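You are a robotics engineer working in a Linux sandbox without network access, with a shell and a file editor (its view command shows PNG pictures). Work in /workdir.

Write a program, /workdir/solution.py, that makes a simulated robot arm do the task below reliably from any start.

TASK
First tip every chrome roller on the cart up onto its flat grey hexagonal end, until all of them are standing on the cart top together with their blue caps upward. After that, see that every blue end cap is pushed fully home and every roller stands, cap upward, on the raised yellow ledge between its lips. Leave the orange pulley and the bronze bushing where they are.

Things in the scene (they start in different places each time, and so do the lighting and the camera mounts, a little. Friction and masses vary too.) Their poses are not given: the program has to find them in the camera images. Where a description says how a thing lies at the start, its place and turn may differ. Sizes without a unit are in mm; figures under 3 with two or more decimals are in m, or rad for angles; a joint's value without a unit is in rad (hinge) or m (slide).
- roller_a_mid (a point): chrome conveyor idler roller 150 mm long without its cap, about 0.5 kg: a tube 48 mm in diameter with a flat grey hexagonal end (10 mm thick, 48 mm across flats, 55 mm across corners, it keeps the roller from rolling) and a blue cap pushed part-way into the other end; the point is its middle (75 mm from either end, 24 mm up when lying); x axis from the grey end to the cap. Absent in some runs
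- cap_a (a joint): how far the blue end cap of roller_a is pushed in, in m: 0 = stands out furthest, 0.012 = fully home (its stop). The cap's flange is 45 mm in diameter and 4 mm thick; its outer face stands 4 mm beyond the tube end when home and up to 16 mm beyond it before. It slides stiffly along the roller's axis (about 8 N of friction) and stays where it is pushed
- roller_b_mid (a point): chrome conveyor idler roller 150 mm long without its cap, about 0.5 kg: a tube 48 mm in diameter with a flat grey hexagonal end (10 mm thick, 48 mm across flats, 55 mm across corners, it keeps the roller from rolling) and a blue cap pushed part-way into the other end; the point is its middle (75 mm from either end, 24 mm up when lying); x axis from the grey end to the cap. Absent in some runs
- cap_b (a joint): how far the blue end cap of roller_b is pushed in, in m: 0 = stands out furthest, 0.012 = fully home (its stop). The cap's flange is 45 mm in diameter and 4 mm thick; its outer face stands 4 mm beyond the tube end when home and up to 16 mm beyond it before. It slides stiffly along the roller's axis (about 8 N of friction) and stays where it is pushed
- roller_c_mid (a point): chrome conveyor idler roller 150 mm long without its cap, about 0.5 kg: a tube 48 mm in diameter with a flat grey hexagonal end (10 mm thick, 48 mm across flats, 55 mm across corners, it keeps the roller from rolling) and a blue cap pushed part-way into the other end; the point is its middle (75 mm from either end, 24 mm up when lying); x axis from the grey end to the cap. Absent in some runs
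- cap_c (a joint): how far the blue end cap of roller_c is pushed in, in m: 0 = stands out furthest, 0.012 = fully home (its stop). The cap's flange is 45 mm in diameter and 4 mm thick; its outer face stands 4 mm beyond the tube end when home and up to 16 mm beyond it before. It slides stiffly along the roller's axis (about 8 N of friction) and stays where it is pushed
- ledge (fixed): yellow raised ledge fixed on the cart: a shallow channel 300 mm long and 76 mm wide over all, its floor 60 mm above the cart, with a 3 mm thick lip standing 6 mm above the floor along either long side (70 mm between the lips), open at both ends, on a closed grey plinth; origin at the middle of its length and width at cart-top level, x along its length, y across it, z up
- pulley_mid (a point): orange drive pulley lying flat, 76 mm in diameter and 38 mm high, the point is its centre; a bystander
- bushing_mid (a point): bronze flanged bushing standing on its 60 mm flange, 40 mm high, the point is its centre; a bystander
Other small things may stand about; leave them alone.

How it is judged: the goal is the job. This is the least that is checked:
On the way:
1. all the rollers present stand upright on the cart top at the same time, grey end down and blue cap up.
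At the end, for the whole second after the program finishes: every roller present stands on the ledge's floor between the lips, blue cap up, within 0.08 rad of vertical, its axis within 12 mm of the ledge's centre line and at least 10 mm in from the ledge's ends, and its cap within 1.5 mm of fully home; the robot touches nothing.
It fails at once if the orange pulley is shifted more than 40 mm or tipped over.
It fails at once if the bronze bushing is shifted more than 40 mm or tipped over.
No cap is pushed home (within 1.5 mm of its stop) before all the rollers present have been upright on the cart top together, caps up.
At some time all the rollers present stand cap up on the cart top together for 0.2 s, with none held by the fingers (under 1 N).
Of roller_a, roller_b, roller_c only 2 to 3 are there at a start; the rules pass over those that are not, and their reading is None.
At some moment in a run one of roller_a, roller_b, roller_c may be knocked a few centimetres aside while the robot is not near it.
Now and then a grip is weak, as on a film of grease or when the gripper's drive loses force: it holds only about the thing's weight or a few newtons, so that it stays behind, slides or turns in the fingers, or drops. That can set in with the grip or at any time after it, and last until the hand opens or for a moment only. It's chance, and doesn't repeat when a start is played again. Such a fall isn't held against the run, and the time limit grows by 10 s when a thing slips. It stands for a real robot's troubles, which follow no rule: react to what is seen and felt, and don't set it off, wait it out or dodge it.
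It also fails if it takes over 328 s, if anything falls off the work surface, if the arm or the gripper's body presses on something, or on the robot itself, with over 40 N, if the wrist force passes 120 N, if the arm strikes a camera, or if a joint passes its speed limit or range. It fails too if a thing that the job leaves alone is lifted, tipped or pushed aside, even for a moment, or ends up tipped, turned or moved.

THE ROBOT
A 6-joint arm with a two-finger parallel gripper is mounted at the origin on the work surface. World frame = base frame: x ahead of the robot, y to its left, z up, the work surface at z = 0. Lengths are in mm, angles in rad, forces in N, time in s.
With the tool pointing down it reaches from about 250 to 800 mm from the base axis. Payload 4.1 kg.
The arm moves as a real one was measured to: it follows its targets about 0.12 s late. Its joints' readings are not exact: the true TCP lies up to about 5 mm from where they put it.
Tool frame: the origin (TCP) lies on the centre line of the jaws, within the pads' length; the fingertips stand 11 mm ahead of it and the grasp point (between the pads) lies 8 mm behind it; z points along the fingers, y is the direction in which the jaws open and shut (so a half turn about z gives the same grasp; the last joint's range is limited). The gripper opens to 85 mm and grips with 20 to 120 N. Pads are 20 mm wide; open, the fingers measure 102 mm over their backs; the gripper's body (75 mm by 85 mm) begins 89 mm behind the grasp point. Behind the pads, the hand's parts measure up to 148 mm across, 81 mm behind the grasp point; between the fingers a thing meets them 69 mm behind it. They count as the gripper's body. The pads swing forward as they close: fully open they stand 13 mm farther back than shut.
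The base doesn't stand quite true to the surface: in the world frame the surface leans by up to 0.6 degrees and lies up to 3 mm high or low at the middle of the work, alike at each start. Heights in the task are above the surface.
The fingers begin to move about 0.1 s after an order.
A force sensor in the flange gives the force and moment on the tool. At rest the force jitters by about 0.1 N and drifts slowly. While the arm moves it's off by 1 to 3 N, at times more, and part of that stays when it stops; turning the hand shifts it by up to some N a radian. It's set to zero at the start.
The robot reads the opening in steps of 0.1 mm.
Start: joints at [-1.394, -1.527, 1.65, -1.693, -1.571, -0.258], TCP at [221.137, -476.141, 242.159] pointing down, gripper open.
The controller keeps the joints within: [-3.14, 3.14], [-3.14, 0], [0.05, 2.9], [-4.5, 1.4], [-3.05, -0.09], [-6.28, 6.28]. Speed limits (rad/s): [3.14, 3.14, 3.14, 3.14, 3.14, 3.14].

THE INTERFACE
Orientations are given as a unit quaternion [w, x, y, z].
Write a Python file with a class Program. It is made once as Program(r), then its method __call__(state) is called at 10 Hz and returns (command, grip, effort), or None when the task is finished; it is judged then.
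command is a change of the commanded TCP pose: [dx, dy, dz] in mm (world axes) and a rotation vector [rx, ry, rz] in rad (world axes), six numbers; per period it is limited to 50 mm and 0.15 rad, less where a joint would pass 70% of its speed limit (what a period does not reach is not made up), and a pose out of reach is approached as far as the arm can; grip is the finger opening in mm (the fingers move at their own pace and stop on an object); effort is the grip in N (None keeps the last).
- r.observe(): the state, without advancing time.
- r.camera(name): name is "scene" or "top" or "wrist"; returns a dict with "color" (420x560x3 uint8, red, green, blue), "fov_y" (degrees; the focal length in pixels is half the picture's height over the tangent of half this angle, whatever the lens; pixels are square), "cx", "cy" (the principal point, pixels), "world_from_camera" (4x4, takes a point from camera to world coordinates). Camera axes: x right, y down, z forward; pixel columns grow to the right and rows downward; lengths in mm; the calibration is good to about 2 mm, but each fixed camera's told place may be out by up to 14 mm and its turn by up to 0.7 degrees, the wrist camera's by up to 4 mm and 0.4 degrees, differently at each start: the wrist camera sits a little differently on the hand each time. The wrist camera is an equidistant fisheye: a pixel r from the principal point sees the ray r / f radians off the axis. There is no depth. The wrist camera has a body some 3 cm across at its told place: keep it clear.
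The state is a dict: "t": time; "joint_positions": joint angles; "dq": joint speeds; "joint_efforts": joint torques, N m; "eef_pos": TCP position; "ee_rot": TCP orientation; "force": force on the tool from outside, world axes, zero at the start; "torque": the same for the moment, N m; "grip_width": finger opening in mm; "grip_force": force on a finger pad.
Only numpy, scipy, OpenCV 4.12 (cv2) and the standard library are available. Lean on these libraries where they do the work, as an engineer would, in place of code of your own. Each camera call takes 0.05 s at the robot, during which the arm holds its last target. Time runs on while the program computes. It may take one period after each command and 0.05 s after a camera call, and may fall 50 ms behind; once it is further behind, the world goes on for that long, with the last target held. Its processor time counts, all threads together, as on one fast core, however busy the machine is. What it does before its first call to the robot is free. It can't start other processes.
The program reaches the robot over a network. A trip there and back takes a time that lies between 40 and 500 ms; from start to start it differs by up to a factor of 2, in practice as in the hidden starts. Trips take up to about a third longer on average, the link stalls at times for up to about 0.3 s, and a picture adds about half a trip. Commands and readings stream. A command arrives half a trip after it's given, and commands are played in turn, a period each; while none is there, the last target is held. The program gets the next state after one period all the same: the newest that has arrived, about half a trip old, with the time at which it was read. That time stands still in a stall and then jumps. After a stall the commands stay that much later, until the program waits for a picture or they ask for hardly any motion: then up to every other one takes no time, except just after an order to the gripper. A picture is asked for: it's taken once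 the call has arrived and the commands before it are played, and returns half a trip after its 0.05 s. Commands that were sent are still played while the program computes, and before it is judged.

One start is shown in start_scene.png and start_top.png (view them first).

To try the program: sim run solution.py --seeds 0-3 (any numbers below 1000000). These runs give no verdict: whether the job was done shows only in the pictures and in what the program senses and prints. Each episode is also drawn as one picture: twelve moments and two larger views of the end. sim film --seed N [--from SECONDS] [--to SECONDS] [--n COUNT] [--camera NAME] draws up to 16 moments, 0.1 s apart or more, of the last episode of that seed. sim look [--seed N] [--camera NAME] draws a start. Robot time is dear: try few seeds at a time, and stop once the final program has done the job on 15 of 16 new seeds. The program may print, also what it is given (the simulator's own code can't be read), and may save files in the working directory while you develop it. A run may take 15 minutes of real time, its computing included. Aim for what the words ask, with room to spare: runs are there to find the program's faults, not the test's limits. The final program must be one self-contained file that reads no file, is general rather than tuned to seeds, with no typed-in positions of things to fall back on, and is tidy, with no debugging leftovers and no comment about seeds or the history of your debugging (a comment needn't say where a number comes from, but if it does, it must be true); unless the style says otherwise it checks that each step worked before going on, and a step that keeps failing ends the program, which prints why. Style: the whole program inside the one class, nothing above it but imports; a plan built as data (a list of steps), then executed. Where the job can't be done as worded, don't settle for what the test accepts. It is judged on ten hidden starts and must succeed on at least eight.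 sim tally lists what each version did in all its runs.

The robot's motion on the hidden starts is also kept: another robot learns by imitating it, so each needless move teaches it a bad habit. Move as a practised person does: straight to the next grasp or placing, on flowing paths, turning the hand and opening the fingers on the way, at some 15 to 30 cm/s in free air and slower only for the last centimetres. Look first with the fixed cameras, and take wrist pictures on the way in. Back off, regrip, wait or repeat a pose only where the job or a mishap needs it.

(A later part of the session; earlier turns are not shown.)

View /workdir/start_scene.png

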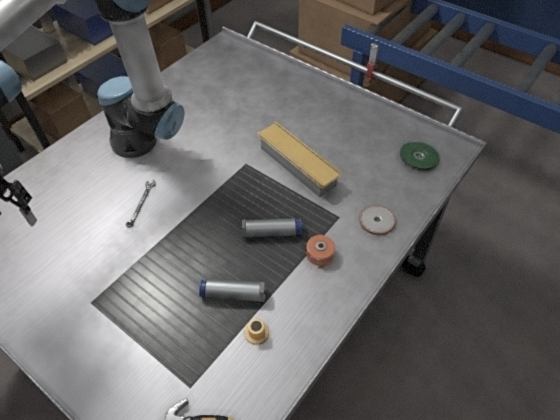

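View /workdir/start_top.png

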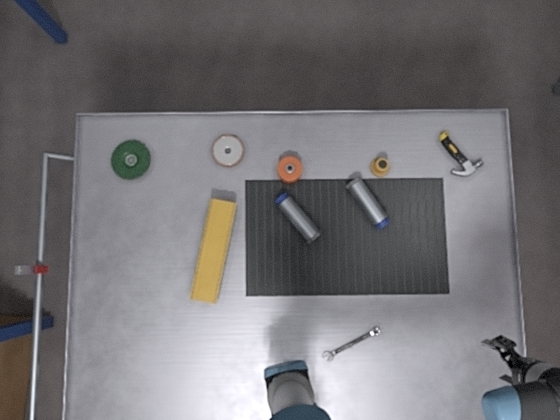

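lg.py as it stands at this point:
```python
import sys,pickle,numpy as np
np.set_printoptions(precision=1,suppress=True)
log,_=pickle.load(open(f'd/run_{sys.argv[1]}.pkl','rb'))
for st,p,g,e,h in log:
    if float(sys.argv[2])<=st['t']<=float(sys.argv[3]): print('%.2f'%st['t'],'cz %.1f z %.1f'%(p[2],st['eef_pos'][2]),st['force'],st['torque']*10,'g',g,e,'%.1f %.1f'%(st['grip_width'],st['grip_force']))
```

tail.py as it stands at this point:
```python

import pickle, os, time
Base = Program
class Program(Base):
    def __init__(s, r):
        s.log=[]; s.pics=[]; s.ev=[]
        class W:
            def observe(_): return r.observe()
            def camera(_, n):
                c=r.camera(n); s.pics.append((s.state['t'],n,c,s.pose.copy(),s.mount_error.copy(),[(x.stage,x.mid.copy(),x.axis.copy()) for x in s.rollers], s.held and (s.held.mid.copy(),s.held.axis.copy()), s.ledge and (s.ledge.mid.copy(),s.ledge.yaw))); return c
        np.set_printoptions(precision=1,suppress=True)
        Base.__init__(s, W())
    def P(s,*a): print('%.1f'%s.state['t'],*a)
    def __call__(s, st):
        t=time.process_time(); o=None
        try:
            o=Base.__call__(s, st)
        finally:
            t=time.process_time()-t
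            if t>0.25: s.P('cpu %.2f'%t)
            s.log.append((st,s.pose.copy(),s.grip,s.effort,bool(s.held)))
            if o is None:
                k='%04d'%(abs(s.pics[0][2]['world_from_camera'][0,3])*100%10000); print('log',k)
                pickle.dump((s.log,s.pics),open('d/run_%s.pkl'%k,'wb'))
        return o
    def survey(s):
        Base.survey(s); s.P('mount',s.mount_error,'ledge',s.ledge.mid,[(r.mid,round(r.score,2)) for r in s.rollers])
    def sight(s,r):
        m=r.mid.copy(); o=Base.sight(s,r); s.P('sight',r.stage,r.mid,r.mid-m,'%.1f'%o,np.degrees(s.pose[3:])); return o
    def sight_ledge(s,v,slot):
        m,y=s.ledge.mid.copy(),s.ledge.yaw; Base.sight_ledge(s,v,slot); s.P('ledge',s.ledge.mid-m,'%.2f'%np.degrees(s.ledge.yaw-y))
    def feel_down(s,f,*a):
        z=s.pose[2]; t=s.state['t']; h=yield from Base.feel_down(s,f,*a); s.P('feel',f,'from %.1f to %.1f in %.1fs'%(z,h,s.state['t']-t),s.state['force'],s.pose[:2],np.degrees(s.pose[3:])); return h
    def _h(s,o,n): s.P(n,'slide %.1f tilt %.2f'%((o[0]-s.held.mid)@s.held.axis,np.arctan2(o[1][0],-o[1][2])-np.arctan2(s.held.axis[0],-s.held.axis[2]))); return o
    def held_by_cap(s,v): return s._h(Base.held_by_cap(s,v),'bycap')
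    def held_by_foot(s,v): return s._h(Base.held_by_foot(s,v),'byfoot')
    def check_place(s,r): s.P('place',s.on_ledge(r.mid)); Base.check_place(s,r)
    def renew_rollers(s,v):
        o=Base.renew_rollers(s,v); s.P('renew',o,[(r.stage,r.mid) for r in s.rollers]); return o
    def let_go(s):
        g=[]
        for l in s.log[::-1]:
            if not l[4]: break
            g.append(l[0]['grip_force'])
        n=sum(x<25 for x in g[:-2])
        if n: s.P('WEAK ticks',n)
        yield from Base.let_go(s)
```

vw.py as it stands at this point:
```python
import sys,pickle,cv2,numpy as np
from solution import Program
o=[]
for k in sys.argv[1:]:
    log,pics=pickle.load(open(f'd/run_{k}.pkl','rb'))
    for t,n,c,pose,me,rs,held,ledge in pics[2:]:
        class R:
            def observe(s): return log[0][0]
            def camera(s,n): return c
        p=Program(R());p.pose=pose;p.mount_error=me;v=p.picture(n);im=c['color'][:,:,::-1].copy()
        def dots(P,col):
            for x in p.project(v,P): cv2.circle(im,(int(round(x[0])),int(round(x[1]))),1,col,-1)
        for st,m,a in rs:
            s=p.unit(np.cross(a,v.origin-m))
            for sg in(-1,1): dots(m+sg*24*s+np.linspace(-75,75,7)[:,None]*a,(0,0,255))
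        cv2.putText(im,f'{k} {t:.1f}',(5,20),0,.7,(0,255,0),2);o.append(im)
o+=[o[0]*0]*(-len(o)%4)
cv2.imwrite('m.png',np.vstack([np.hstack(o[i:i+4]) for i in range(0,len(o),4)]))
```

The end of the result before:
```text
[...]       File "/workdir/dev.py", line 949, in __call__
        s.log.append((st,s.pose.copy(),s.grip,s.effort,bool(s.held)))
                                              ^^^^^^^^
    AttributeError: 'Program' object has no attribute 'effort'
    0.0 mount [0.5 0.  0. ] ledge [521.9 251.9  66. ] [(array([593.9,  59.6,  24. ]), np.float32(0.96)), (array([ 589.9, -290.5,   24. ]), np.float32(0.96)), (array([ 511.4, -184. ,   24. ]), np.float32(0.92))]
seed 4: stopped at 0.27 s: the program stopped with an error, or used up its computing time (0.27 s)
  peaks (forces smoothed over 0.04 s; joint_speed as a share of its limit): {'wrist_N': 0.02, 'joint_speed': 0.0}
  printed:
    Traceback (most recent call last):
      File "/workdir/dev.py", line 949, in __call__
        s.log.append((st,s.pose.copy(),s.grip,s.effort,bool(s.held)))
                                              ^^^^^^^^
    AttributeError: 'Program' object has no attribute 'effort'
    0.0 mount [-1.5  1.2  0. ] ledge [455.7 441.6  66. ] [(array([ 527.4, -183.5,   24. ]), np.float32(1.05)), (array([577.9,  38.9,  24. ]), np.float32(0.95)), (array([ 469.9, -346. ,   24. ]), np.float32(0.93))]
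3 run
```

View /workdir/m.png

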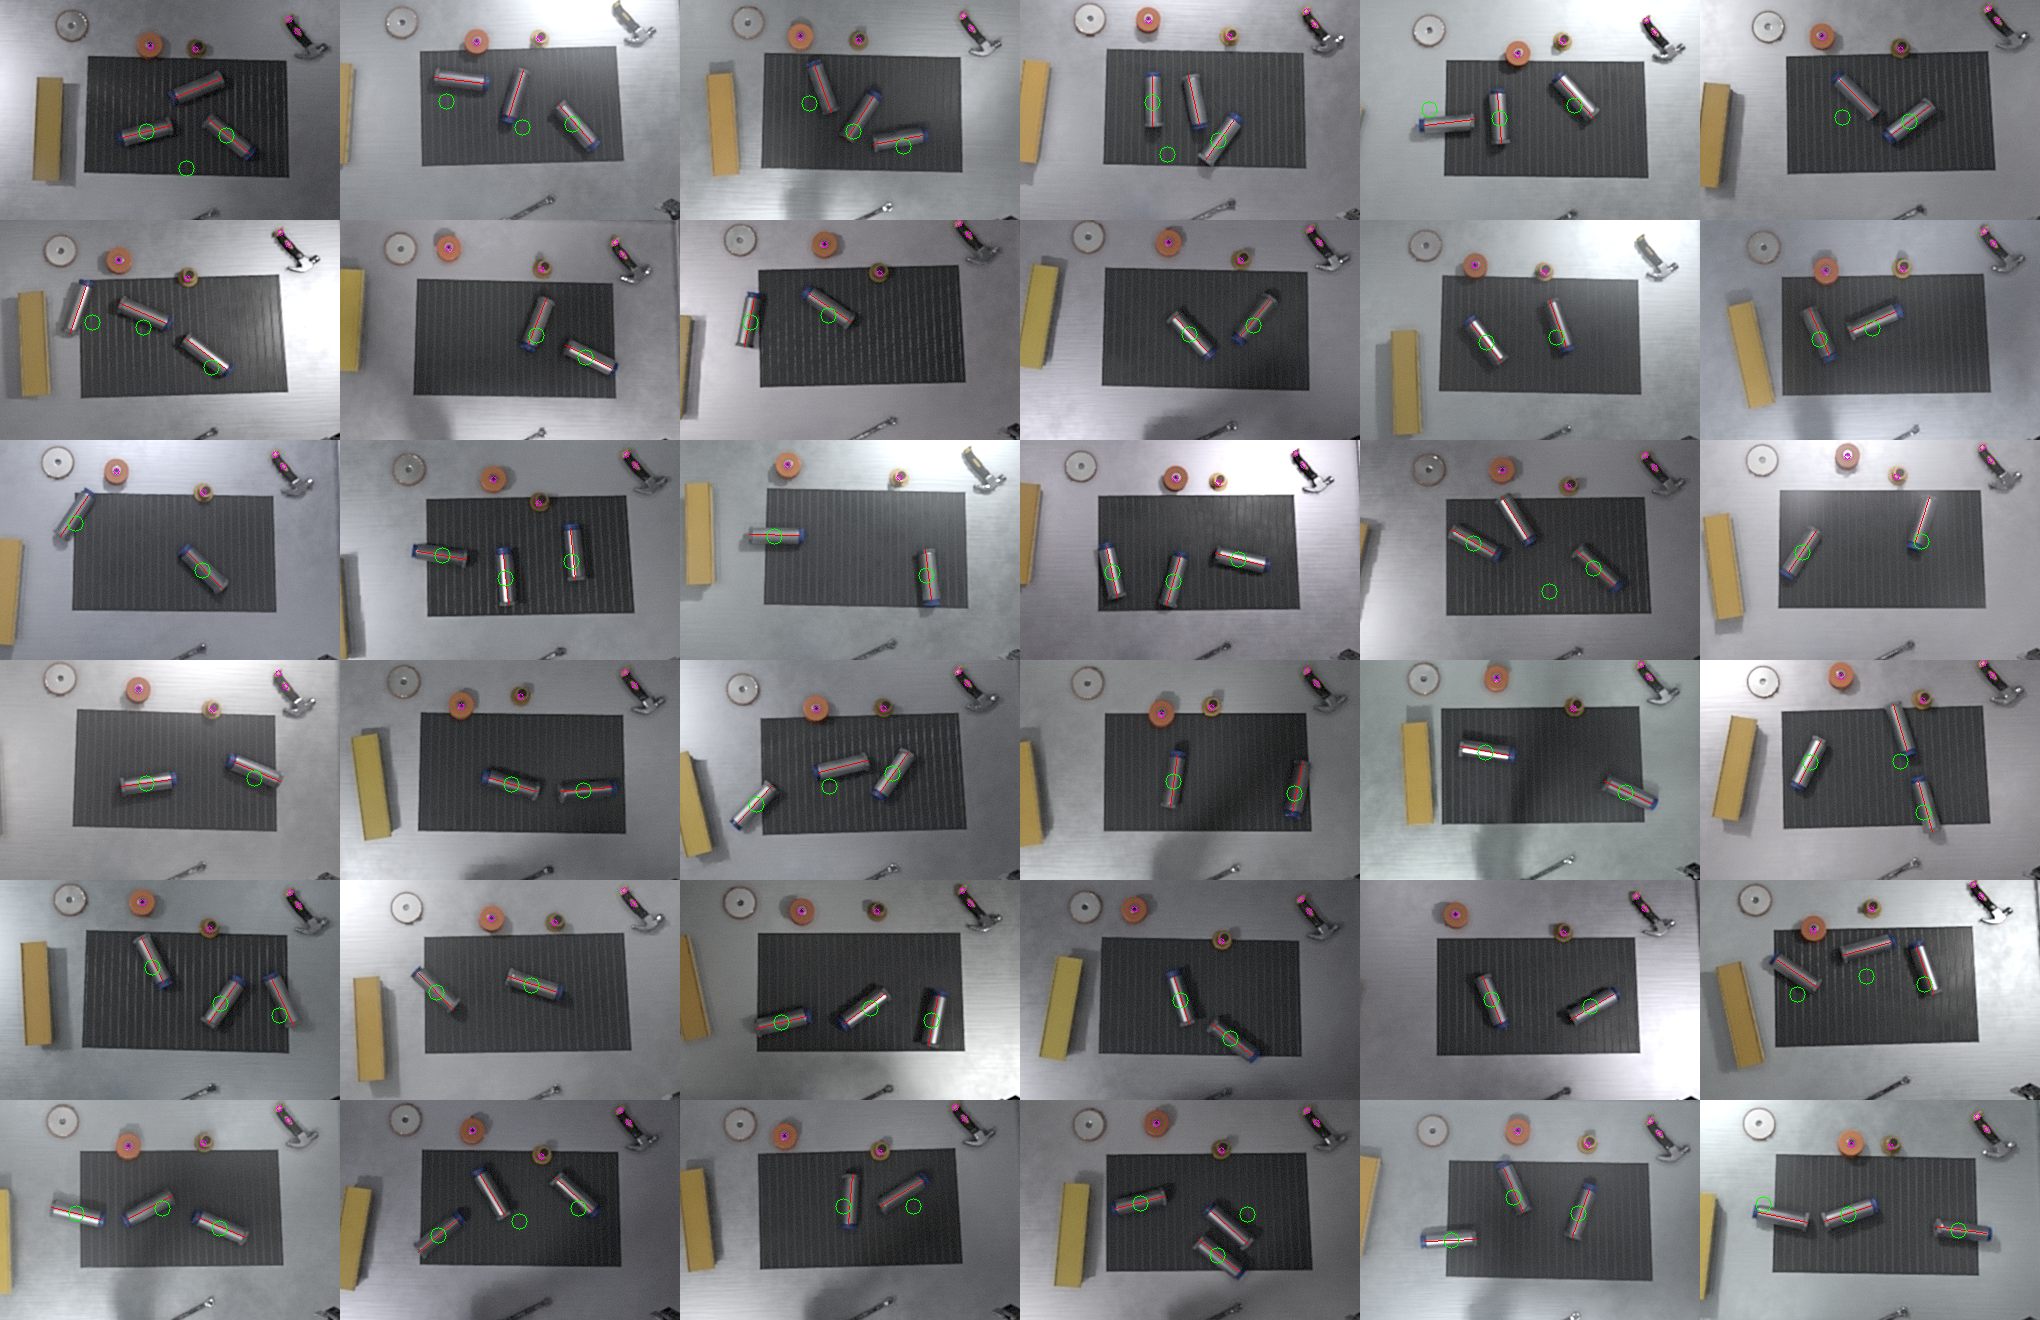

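```bash
cd /workdir; sed -i 's/s.effort/s.EFFORT/; s/round(r.score,2)/round(float(r.score),2)/' tail.py; cat solution.py tail.py > dev.py; sim run dev.py --seeds 2-4
```

```text
seed 2: ran (66.63 s, 0.06 s of it while the program computed)
  peaks (forces smoothed over 0.04 s; joint_speed as a share of its limit): {'wrist_N': 38.66, 'joint_speed': 0.47}
  printed:
    0.0 mount [ 3.2 -0.2  0. ] ledge [486.4 415.5  66. ] [(array([ 554.8, -312.2,   24. ]), 1.02), (array([ 488.9, -141.2,   24. ]), 0.95), (array([541.9, 142.4,  24. ]), 0.73)]
    2.3 sight lying [ 546.3 -317.2   24. ] [-8.4 -4.9  0. ] 9.8 [-69.   40.1]
    6.2 byfoot slide -4.0 tilt 0.06
    8.6 feel 5.0 from 97.0 to 77.7 in 1.7s [-5.7 -5.  27.3] [ 546.3 -317.2] [-103.4  -49.9]
    11.6 sight lying [ 480.2 -147.4   24. ] [-0.2 -1.3  0. ] 2.0 [-119.5   31.5]
    15.3 byfoot slide -0.2 tilt 0.06
    17.6 feel 5.0 from 93.0 to 77.6 in 1.5s [-10.7  -0.1  33.6] [ 480.2 -147.4] [-119.   -58.5]
    21.0 sight lying [530.4 135.1  24. ] [-3.  -1.7  0. ] 3.4 [-123.    40.1]
    24.8 byfoot slide 1.9 tilt 0.02
    26.8 feel 5.0 from 93.0 to 80.2 in 1.3s [-9.5 -3.3 21.9] [530.4 135.1] [-123.   -49.9]
    29.0 sight standing [529.3 133.   75. ] [-1.  -2.1  0. ] 2.4 [-153.    0.]
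    32.9 bycap slide -1.1 tilt 0.00
    32.9 ledge [0.6 2.9 0. ] 0.00
    34.8 feel 5.0 from 180.0 to 171.3 in 0.9s [-7.5 -3.9 11.8] [561.6 395. ] [-191.7    0. ]
    38.2 feel 22.0 from 248.0 to 229.1 in 2.2s [-8.6 -2.2 33.8] [561.6 395. ] [-191.7    0. ]
    40.9 sight standing [ 480.3 -149.    75. ] [ 0.1 -1.6  0. ] 1.6 [-209.    0.]
    45.5 bycap slide -8.8 tilt 0.00
    45.5 ledge [0.1 0.5 0. ] 0.00
    47.6 feel 5.0 from 188.8 to 178.0 in 1.1s [-8.8 -5.4 21. ] [478.5 412.7] [-191.7    0. ]
    50.6 feel 22.0 from 248.0 to 229.0 in 1.8s [-8.3 -2.2 35.2] [478.5 412.7] [-191.7    0. ]
    53.9 sight standing [ 546.4 -319.6   75. ] [ 0.  -2.5  0. ] 2.5 [-193.4    0. ]
    59.2 bycap slide -3.1 tilt 0.00
    59.2 ledge [0.1 0.5 0. ] 0.00
    61.0 feel 5.0 from 183.1 to 174.1 in 1.0s [-6.7 -3.9 12.8] [395.3 430.4] [-191.7    0. ]
    64.1 feel 22.0 from 248.0 to 228.9 in 1.9s [-8.5 -3.4 39.2] [395.3 430.4] [-191.7    0. ]
    65.1 place [85.4  2.5]
    65.1 place [-2.5  2.4]
    65.1 place [-64.7  -4.4]
    Done: 3 rollers stand on the ledge with their caps home.
    log 4509
seed 3: ran (65.35 s, 0.08 s of it while the program computed)
  peaks (forces smoothed over 0.04 s; joint_speed as a share of its limit): {'wrist_N': 39.48, 'joint_speed': 0.47}
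  printed:
    0.0 mount [0.5 0.  0. ] ledge [521.9 251.9  66. ] [(array([593.9,  59.6,  24. ]), 0.96), (array([ 589.9, -290.5,   24. ]), 0.96), (array([ 511.4, -184. ,   24. ]), 0.92)]
    2.8 sight lying [ 592.7 -279.5   24. ] [ 2.8 11.   0. ] 12.7 [70.5 40.1]
    6.5 byfoot slide -2.0 tilt 0.04
    8.3 feel 5.0 from 93.0 to 83.0 in 1.0s [-7.   1.8 13.7] [ 572.7 -319.5] [ 69.5 -49.9]
    9.9 sight lying [ 512.3 -175.5   24. ] [-1.9 -2.5  0. ] 3.2 [ 52.  -14.3]
    13.5 bycap slide -0.1 tilt -0.04
    15.6 feel 5.0 from 93.0 to 79.3 in 1.3s [-13.9   1.3  38.7] [ 512.3 -175.5] [52.  49.9]
    18.6 sight lying [595.5  66.2  24. ] [-0.2 -3.2  0. ] 3.2 [ 90.  -14.3]
    22.2 bycap slide -3.9 tilt 0.00
    24.6 feel 5.0 from 96.9 to 76.7 in 1.7s [-11.   -1.4  26.2] [595.5  66.2] [90.  49.9]
    26.5 sight standing [594.8  67.1  75. ] [-0.7  0.9  0. ] 1.1 [60.  0.]
    30.0 bycap slide 3.2 tilt 0.00
    30.0 ledge [-0.1  3.   0. ] 0.50
    31.9 feel 5.0 from 180.0 to 169.9 in 1.0s [-7.6 -3.8 19.8] [438.5 259.5] [2.6 0. ]
    35.0 feel 22.0 from 248.0 to 227.4 in 1.9s [-7.3 -1.6 37.8] [438.5 259.5] [2.6 0. ]
    37.3 sight standing [ 513.1 -176.1   75. ] [ 0.8 -0.5  0. ] 1.0 [22.  0.]
    41.4 bycap slide 3.4 tilt 0.00
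    41.4 ledge [ 0.  -0.5  0. ] 0.00
    43.1 feel 5.0 from 180.0 to 172.3 in 0.8s [-9.3 -3.5 23.9] [523.4 262.9] [2.6 0. ]
    46.0 feel 22.0 from 248.0 to 227.7 in 1.8s [-7.5 -1.3 36.6] [523.4 262.9] [2.6 0. ]
    48.7 sight standing [ 571.6 -322.6   75. ] [-1.2 -3.1  0. ] 3.3 [-20.5   0. ]
    53.3 bycap slide -1.9 tilt 0.00
    53.3 ledge [ 0.  -0.5  0. ] 0.00
    54.9 feel 5.0 from 180.0 to 173.4 in 0.7s [-6.8 -3.1 14.9] [608.4 266.3] [2.6 0. ]
    58.0 feel 22.0 from 248.0 to 228.2 in 1.8s [-5.9 -1.3 32.3] [608.4 266.3] [2.6 0. ]
    59.0 s, check_shelved: a roller is not seen standing on the ledge
    59.9 renew False [('done', array([438.5, 259.5, 135. ])), ('done', array([608.4, 266.3, 135. ])), ('done', array([523.4, 262.9, 135. ]))]
    63.9 renew False [('done', array([438.5, 259.5, 135. ])), ('done', array([608.4, 266.3, 135. ])), ('done', array([523.4, 262.9, 135. ]))]
    Giving up: a roller can no longer be found
    log 5719
seed 4: ran (66.25 s)
  peaks (forces smoothed over 0.04 s; joint_speed as a share of its limit): {'wrist_N': 43.94, 'joint_speed': 0.47}
  printed:
    0.0 mount [-1.5  1.2  0. ] ledge [455.7 441.6  66. ] [(array([ 527.4, -183.5,   24. ]), 1.05), (array([577.9,  38.9,  24. ]), 0.95), (array([ 469.9, -346. ,   24. ]), 0.93)]
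    1.8 sight lying [ 479.5 -354.4   24. ] [ 9.6 -8.4  0. ] 15.4 [-67.  -14.3]
    5.7 bycap slide -4.1 tilt 0.04
    7.9 feel 5.0 from 97.1 to 81.1 in 1.4s [-1.3  5.7  8.9] [ 479.5 -354.4] [-65.   49.9]
    10.1 sight lying [ 542.6 -191.6   24. ] [5.7 0.3 0. ] 7.0 [-124.    31.5]
    13.7 byfoot slide 4.0 tilt -0.04
    15.9 feel 5.0 from 93.0 to 76.3 in 1.5s [-13.5   5.   45.4] [ 422.6 -191.6] [-123.   -58.5]
    18.6 sight lying [594.   34.9  24. ] [3.7 4.2 0. ] 5.6 [-117.5  -14.3]
    22.4 bycap slide -2.4 tilt 0.01
    24.1 feel 5.0 from 93.0 to 83.1 in 1.0s [-4.4  4.2 11.7] [594.   34.9] [-83.1  49.9]
    26.0 sight standing [592.6  33.3  75. ] [-1.5 -1.6  0. ] 2.2 [-53.1   0. ]
    30.3 bycap slide -11.9 tilt 0.00
    30.3 ledge [1.4 6.9 0. ] 1.00
    32.8 feel 5.0 from 191.9 to 171.7 in 1.7s [-2.8 -7.3 27. ] [389.  457.3] [-11.5   0. ]
    36.4 feel 22.0 from 248.0 to 229.2 in 2.3s [ 0.8 -4.3 31.8] [389.  457.3] [-11.5   0. ]
    39.4 sight standing [ 425.3 -193.1   75. ] [ 2.6 -1.5  0. ] 3.0 [-33.   0.]
    44.5 bycap slide -12.8 tilt 0.00
    44.5 ledge [-0.2 -1.   0. ] 0.00
    46.9 feel 5.0 from 192.8 to 174.5 in 1.5s [-0.4 -5.4 15.7] [472.1 439.3] [-11.5   0. ]
    49.8 feel 22.0 from 248.0 to 229.3 in 1.7s [ 0.3 -4.1 33.2] [472.1 439.3] [-11.5   0. ]
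    53.3 sight standing [ 481.3 -358.3   75. ] [ 1.8 -3.9  0. ] 4.3 [-35.   0.]
    58.7 bycap slide -9.2 tilt 0.00
    58.7 ledge [-0.2 -1.   0. ] 0.00
    60.8 feel 5.0 from 189.2 to 175.4 in 1.2s [-0.8 -6.1 15.9] [555.2 421.4] [-11.5   0. ]
    63.8 feel 22.0 from 248.0 to 229.4 in 1.8s [ 0.7 -3.9 32.5] [555.2 421.4] [-11.5   0. ]
    64.8 place [-1.9 -1. ]
    64.8 place [-85.8   0.4]
    64.8 place [83.7 -1.3]
    Done: 3 rollers stand on the ledge with their caps home.
    log 2936
seed 2 drawn, picture: /workdir/pics/film_10_2.png
seed 3 drawn, picture: /workdir/pics/film_10_3.png
seed 4 drawn, picture: /workdir/pics/film_10_4.png
3 run
```

```bash
cd /workdir; sed -i "s/^for k in sys.argv\[1:\]:/for k in sys.argv[1:]:\n    k,t0,t1=(k.split(':')+['0','999'])[:3]/; s/in pics\[2:\]:/in [x for x in pics[2:] if float(t0)<=x[0]<=float(t1)]:/" vw.py; python3 vw.py 4509:45:46 4509:60:70 5719:58:70 2936:30:31 2936:44:45 2936:60:70 4509:6:7 4509:15:16 2936:13:14
```

View /workdir/m.png

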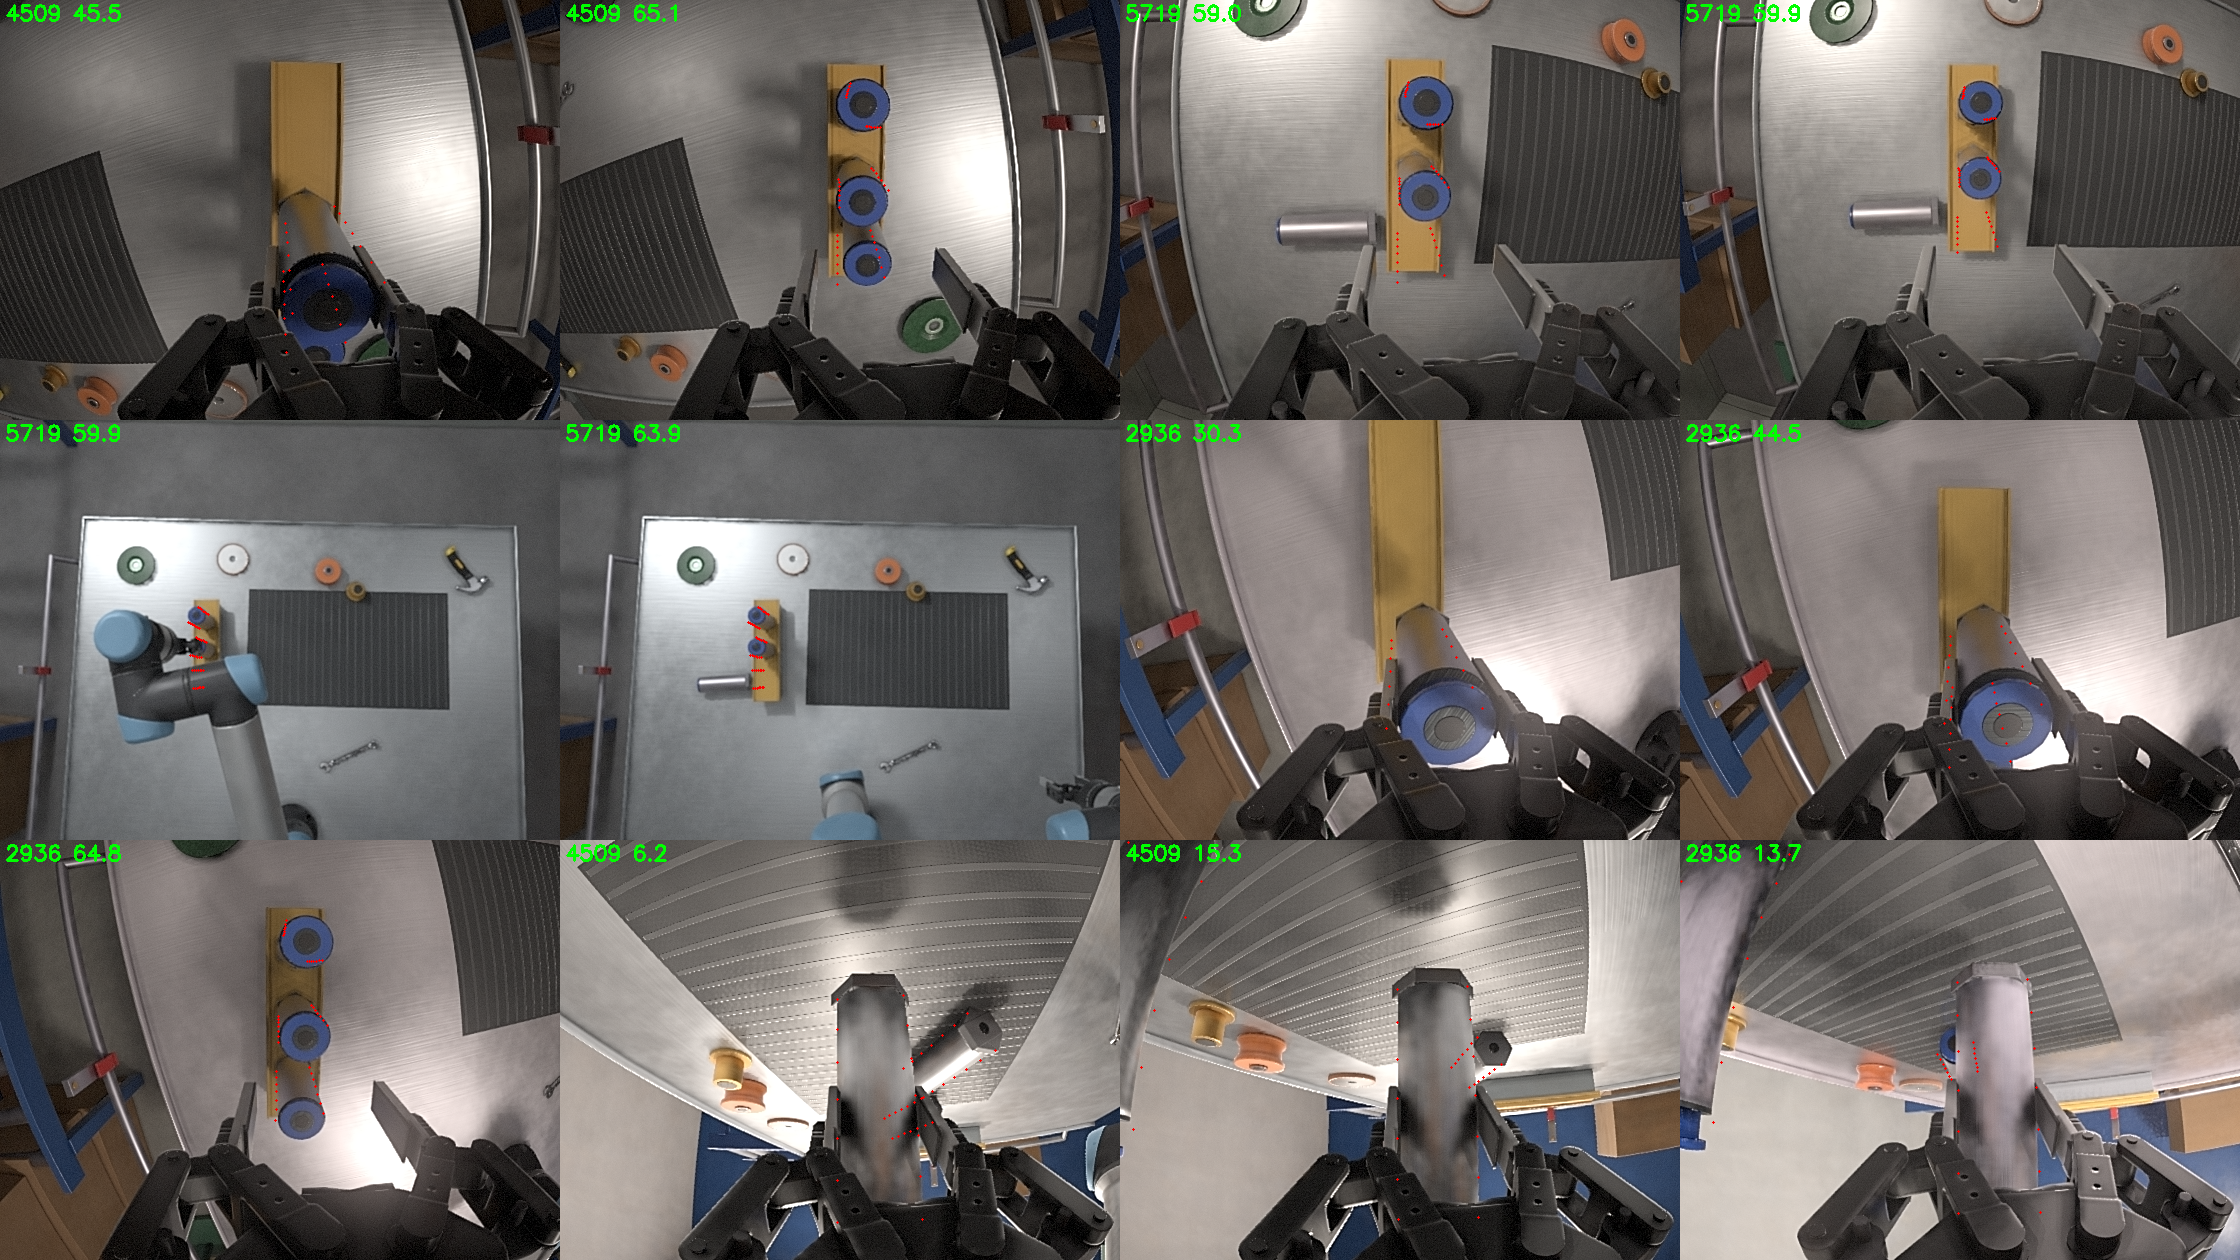

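```bash
cd /workdir; a=$(sim film --seed 3 --from 34.5 --to 42 --n 16 --camera scene | awk '{print $NF}'); cp $a a.png; b=$(sim film --seed 2 --from 37.8 --to 45 --n 16 --camera scene| awk '{print $NF}'); cp $b b.png; python3 lg.py 5719 34.7 36.3
```

View /workdir/a.png

View /workdir/b.png

```text
34.79 cz 223.4 z 227.9 [-3.   0.2  7.5] [-0.1  3.6 -0.1] g 0.0 45.0 0.0 4.0
34.88 cz 227.7 z 227.4 [-5.3 -0.6 23.4] [-1.9 10.8  0. ] g 0.0 45.0 0.0 12.0
34.99 cz 230.6 z 227.2 [-7.3 -1.6 37.8] [-3.7 18.2  0. ] g 0.0 45.0 0.0 19.3
35.08 cz 237.8 z 227.4 [-6.6 -1.2 26.4] [-2.6 13.5 -0.1] g 0.0 45.0 0.0 13.6
35.19 cz 248.9 z 228.1 [-2.1 -0.3 -1.3] [-0.1  0.3 -0.1] g 72.0 45.0 0.0 0.0
35.29 cz 258.1 z 231.3 [-2.6  0.2 -0.5] [ 0.4  0.2 -0.1] g 72.0 45.0 0.0 0.0
35.38 cz 262.0 z 237.6 [-2.3  0.9 -1. ] [ 0.7  0.1 -0. ] g 72.0 45.0 0.0 0.0
35.48 cz 261.1 z 247.3 [-1.9  0.7 -0.5] [ 1.1  0.2 -0. ] g 72.0 45.0 13.4 0.0
35.59 cz 258.3 z 256.5 [-1.9  1.   0.2] [ 1.1  0.3 -0.1] g 72.0 45.0 29.7 0.0
35.68 cz 255.6 z 260.4 [-0.4  1.2  1. ] [0.8 0.1 0. ] g 72.0 45.0 43.4 0.0
35.79 cz 252.8 z 260.5 [-0.7 -0.2  0.1] [0.4 0.2 0. ] g 72.0 45.0 59.7 0.0
35.88 cz 250.1 z 258.6 [-2.   0.7  0.4] [ 0.2  0.  -0. ] g 72.0 45.0 71.6 0.0
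35.99 cz 247.4 z 255.8 [-1.8  0.5  0.8] [ 0.1 -0.   0.1] g 72.0 45.0 72.0 0.0
36.09 cz 244.6 z 253.0 [-1.4  2.9  1.3] [0.  0.1 0.1] g 72.0 45.0 72.0 0.0
36.18 cz 241.9 z 250.5 [-1.8  1.8 -0. ] [-0.1  0.1 -0.1] g 72.0 45.0 72.0 0.0
36.29 cz 239.2 z 247.6 [-1.9  0.4  0.4] [0.1 0.1 0. ] g 72.0 45.0 72.0 0.0
```

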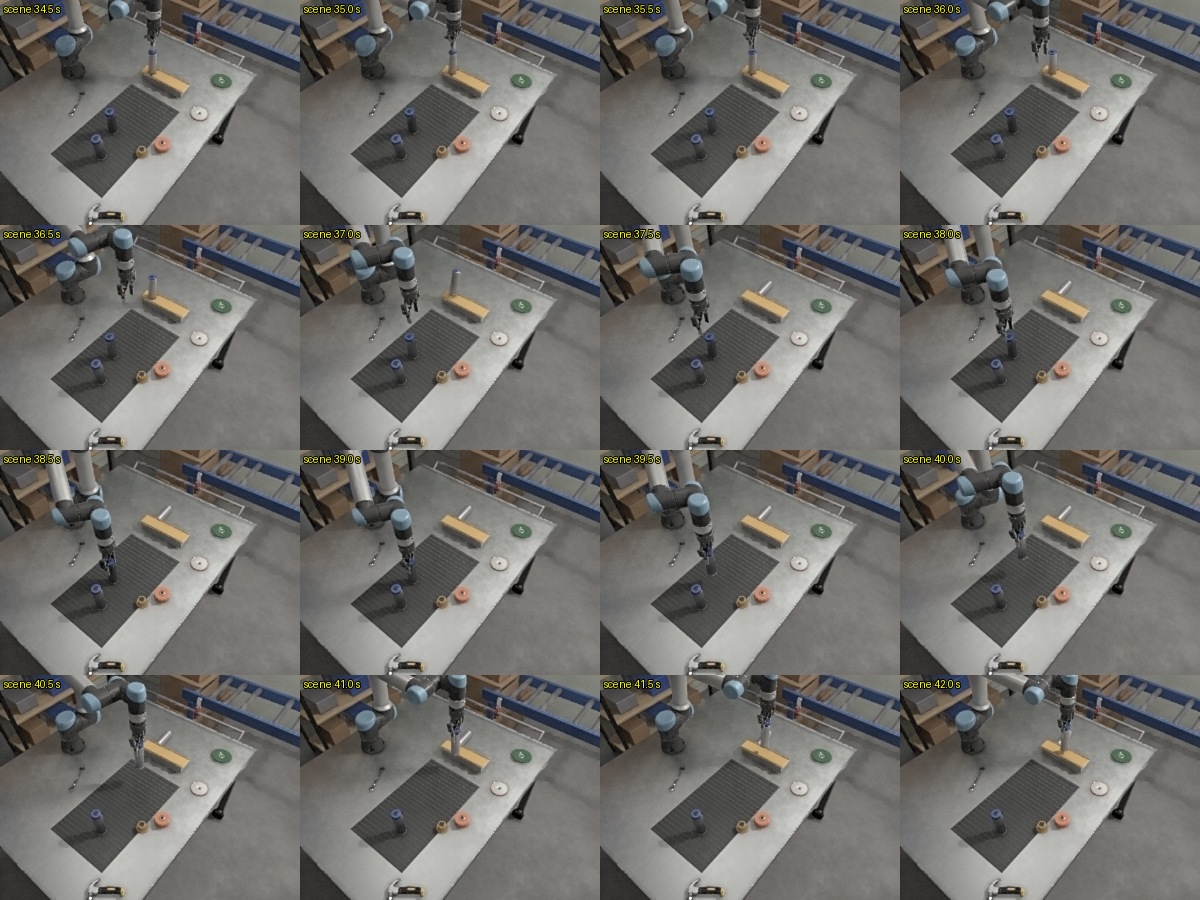

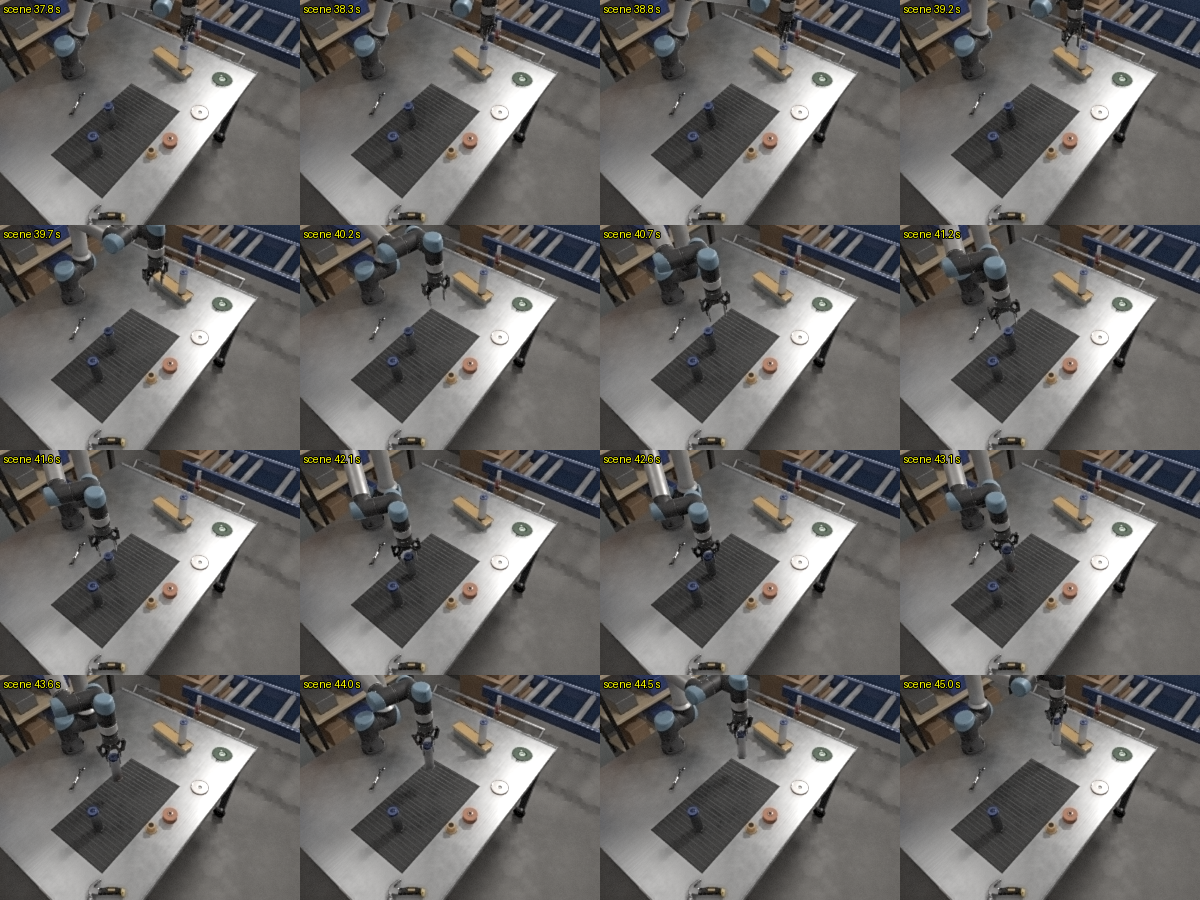

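```bash
cd /workdir; cat > t4.py <<'E'
import pickle,cv2,numpy as np
from scipy import ndimage
log,pics=pickle.load(open('d/run_5719.pkl','rb'))
o=[]
for x,(u,v) in zip([pics[-4],pics[-3],pics[-1]],[(158,228),(172,213),(139,265)]):
    c=x[2]['color'].astype(np.float32);k=c[::6,::6]+5;w=np.median(k/k.mean(2,keepdims=True),axis=(0,1));r,g,b=cv2.split(cv2.GaussianBlur(c/w,(0,0),.7))
    bl=(b-np.maximum(r,g))/(b+20);P=bl[v-25:v+25,u-25:u+25];print(P.max(),[(P>t).sum() for t in(.05,.08,.13,.18)])
    o.append(np.vstack([np.hstack([cv2.resize(x[2]['color'][v-25:v+25,u-25:u+25,::-1],(280,280),interpolation=0),cv2.resize(np.dstack([np.clip(P*1000,0,255).astype(np.uint8)]*3),(280,280),interpolation=0)]),np.dstack([np.clip(bl*1500,0,255).astype(np.uint8)]*3)]))
cv2.imwrite('m.png',np.hstack(o))
E
python3 t4.py; a=$(sim film --seed 3 --from 36.6 --to 37.7 --n 12 --camera top | awk '{print $NF}'); cp $a a.png
```

View /workdir/m.png

View /workdir/a.png

```text
0.21407786 [np.int64(162), np.int64(117), np.int64(51), np.int64(15)]
0.19975887 [np.int64(130), np.int64(87), np.int64(31), np.int64(4)]
0.100752585 [np.int64(38), np.int64(10), np.int64(0), np.int64(0)]
```

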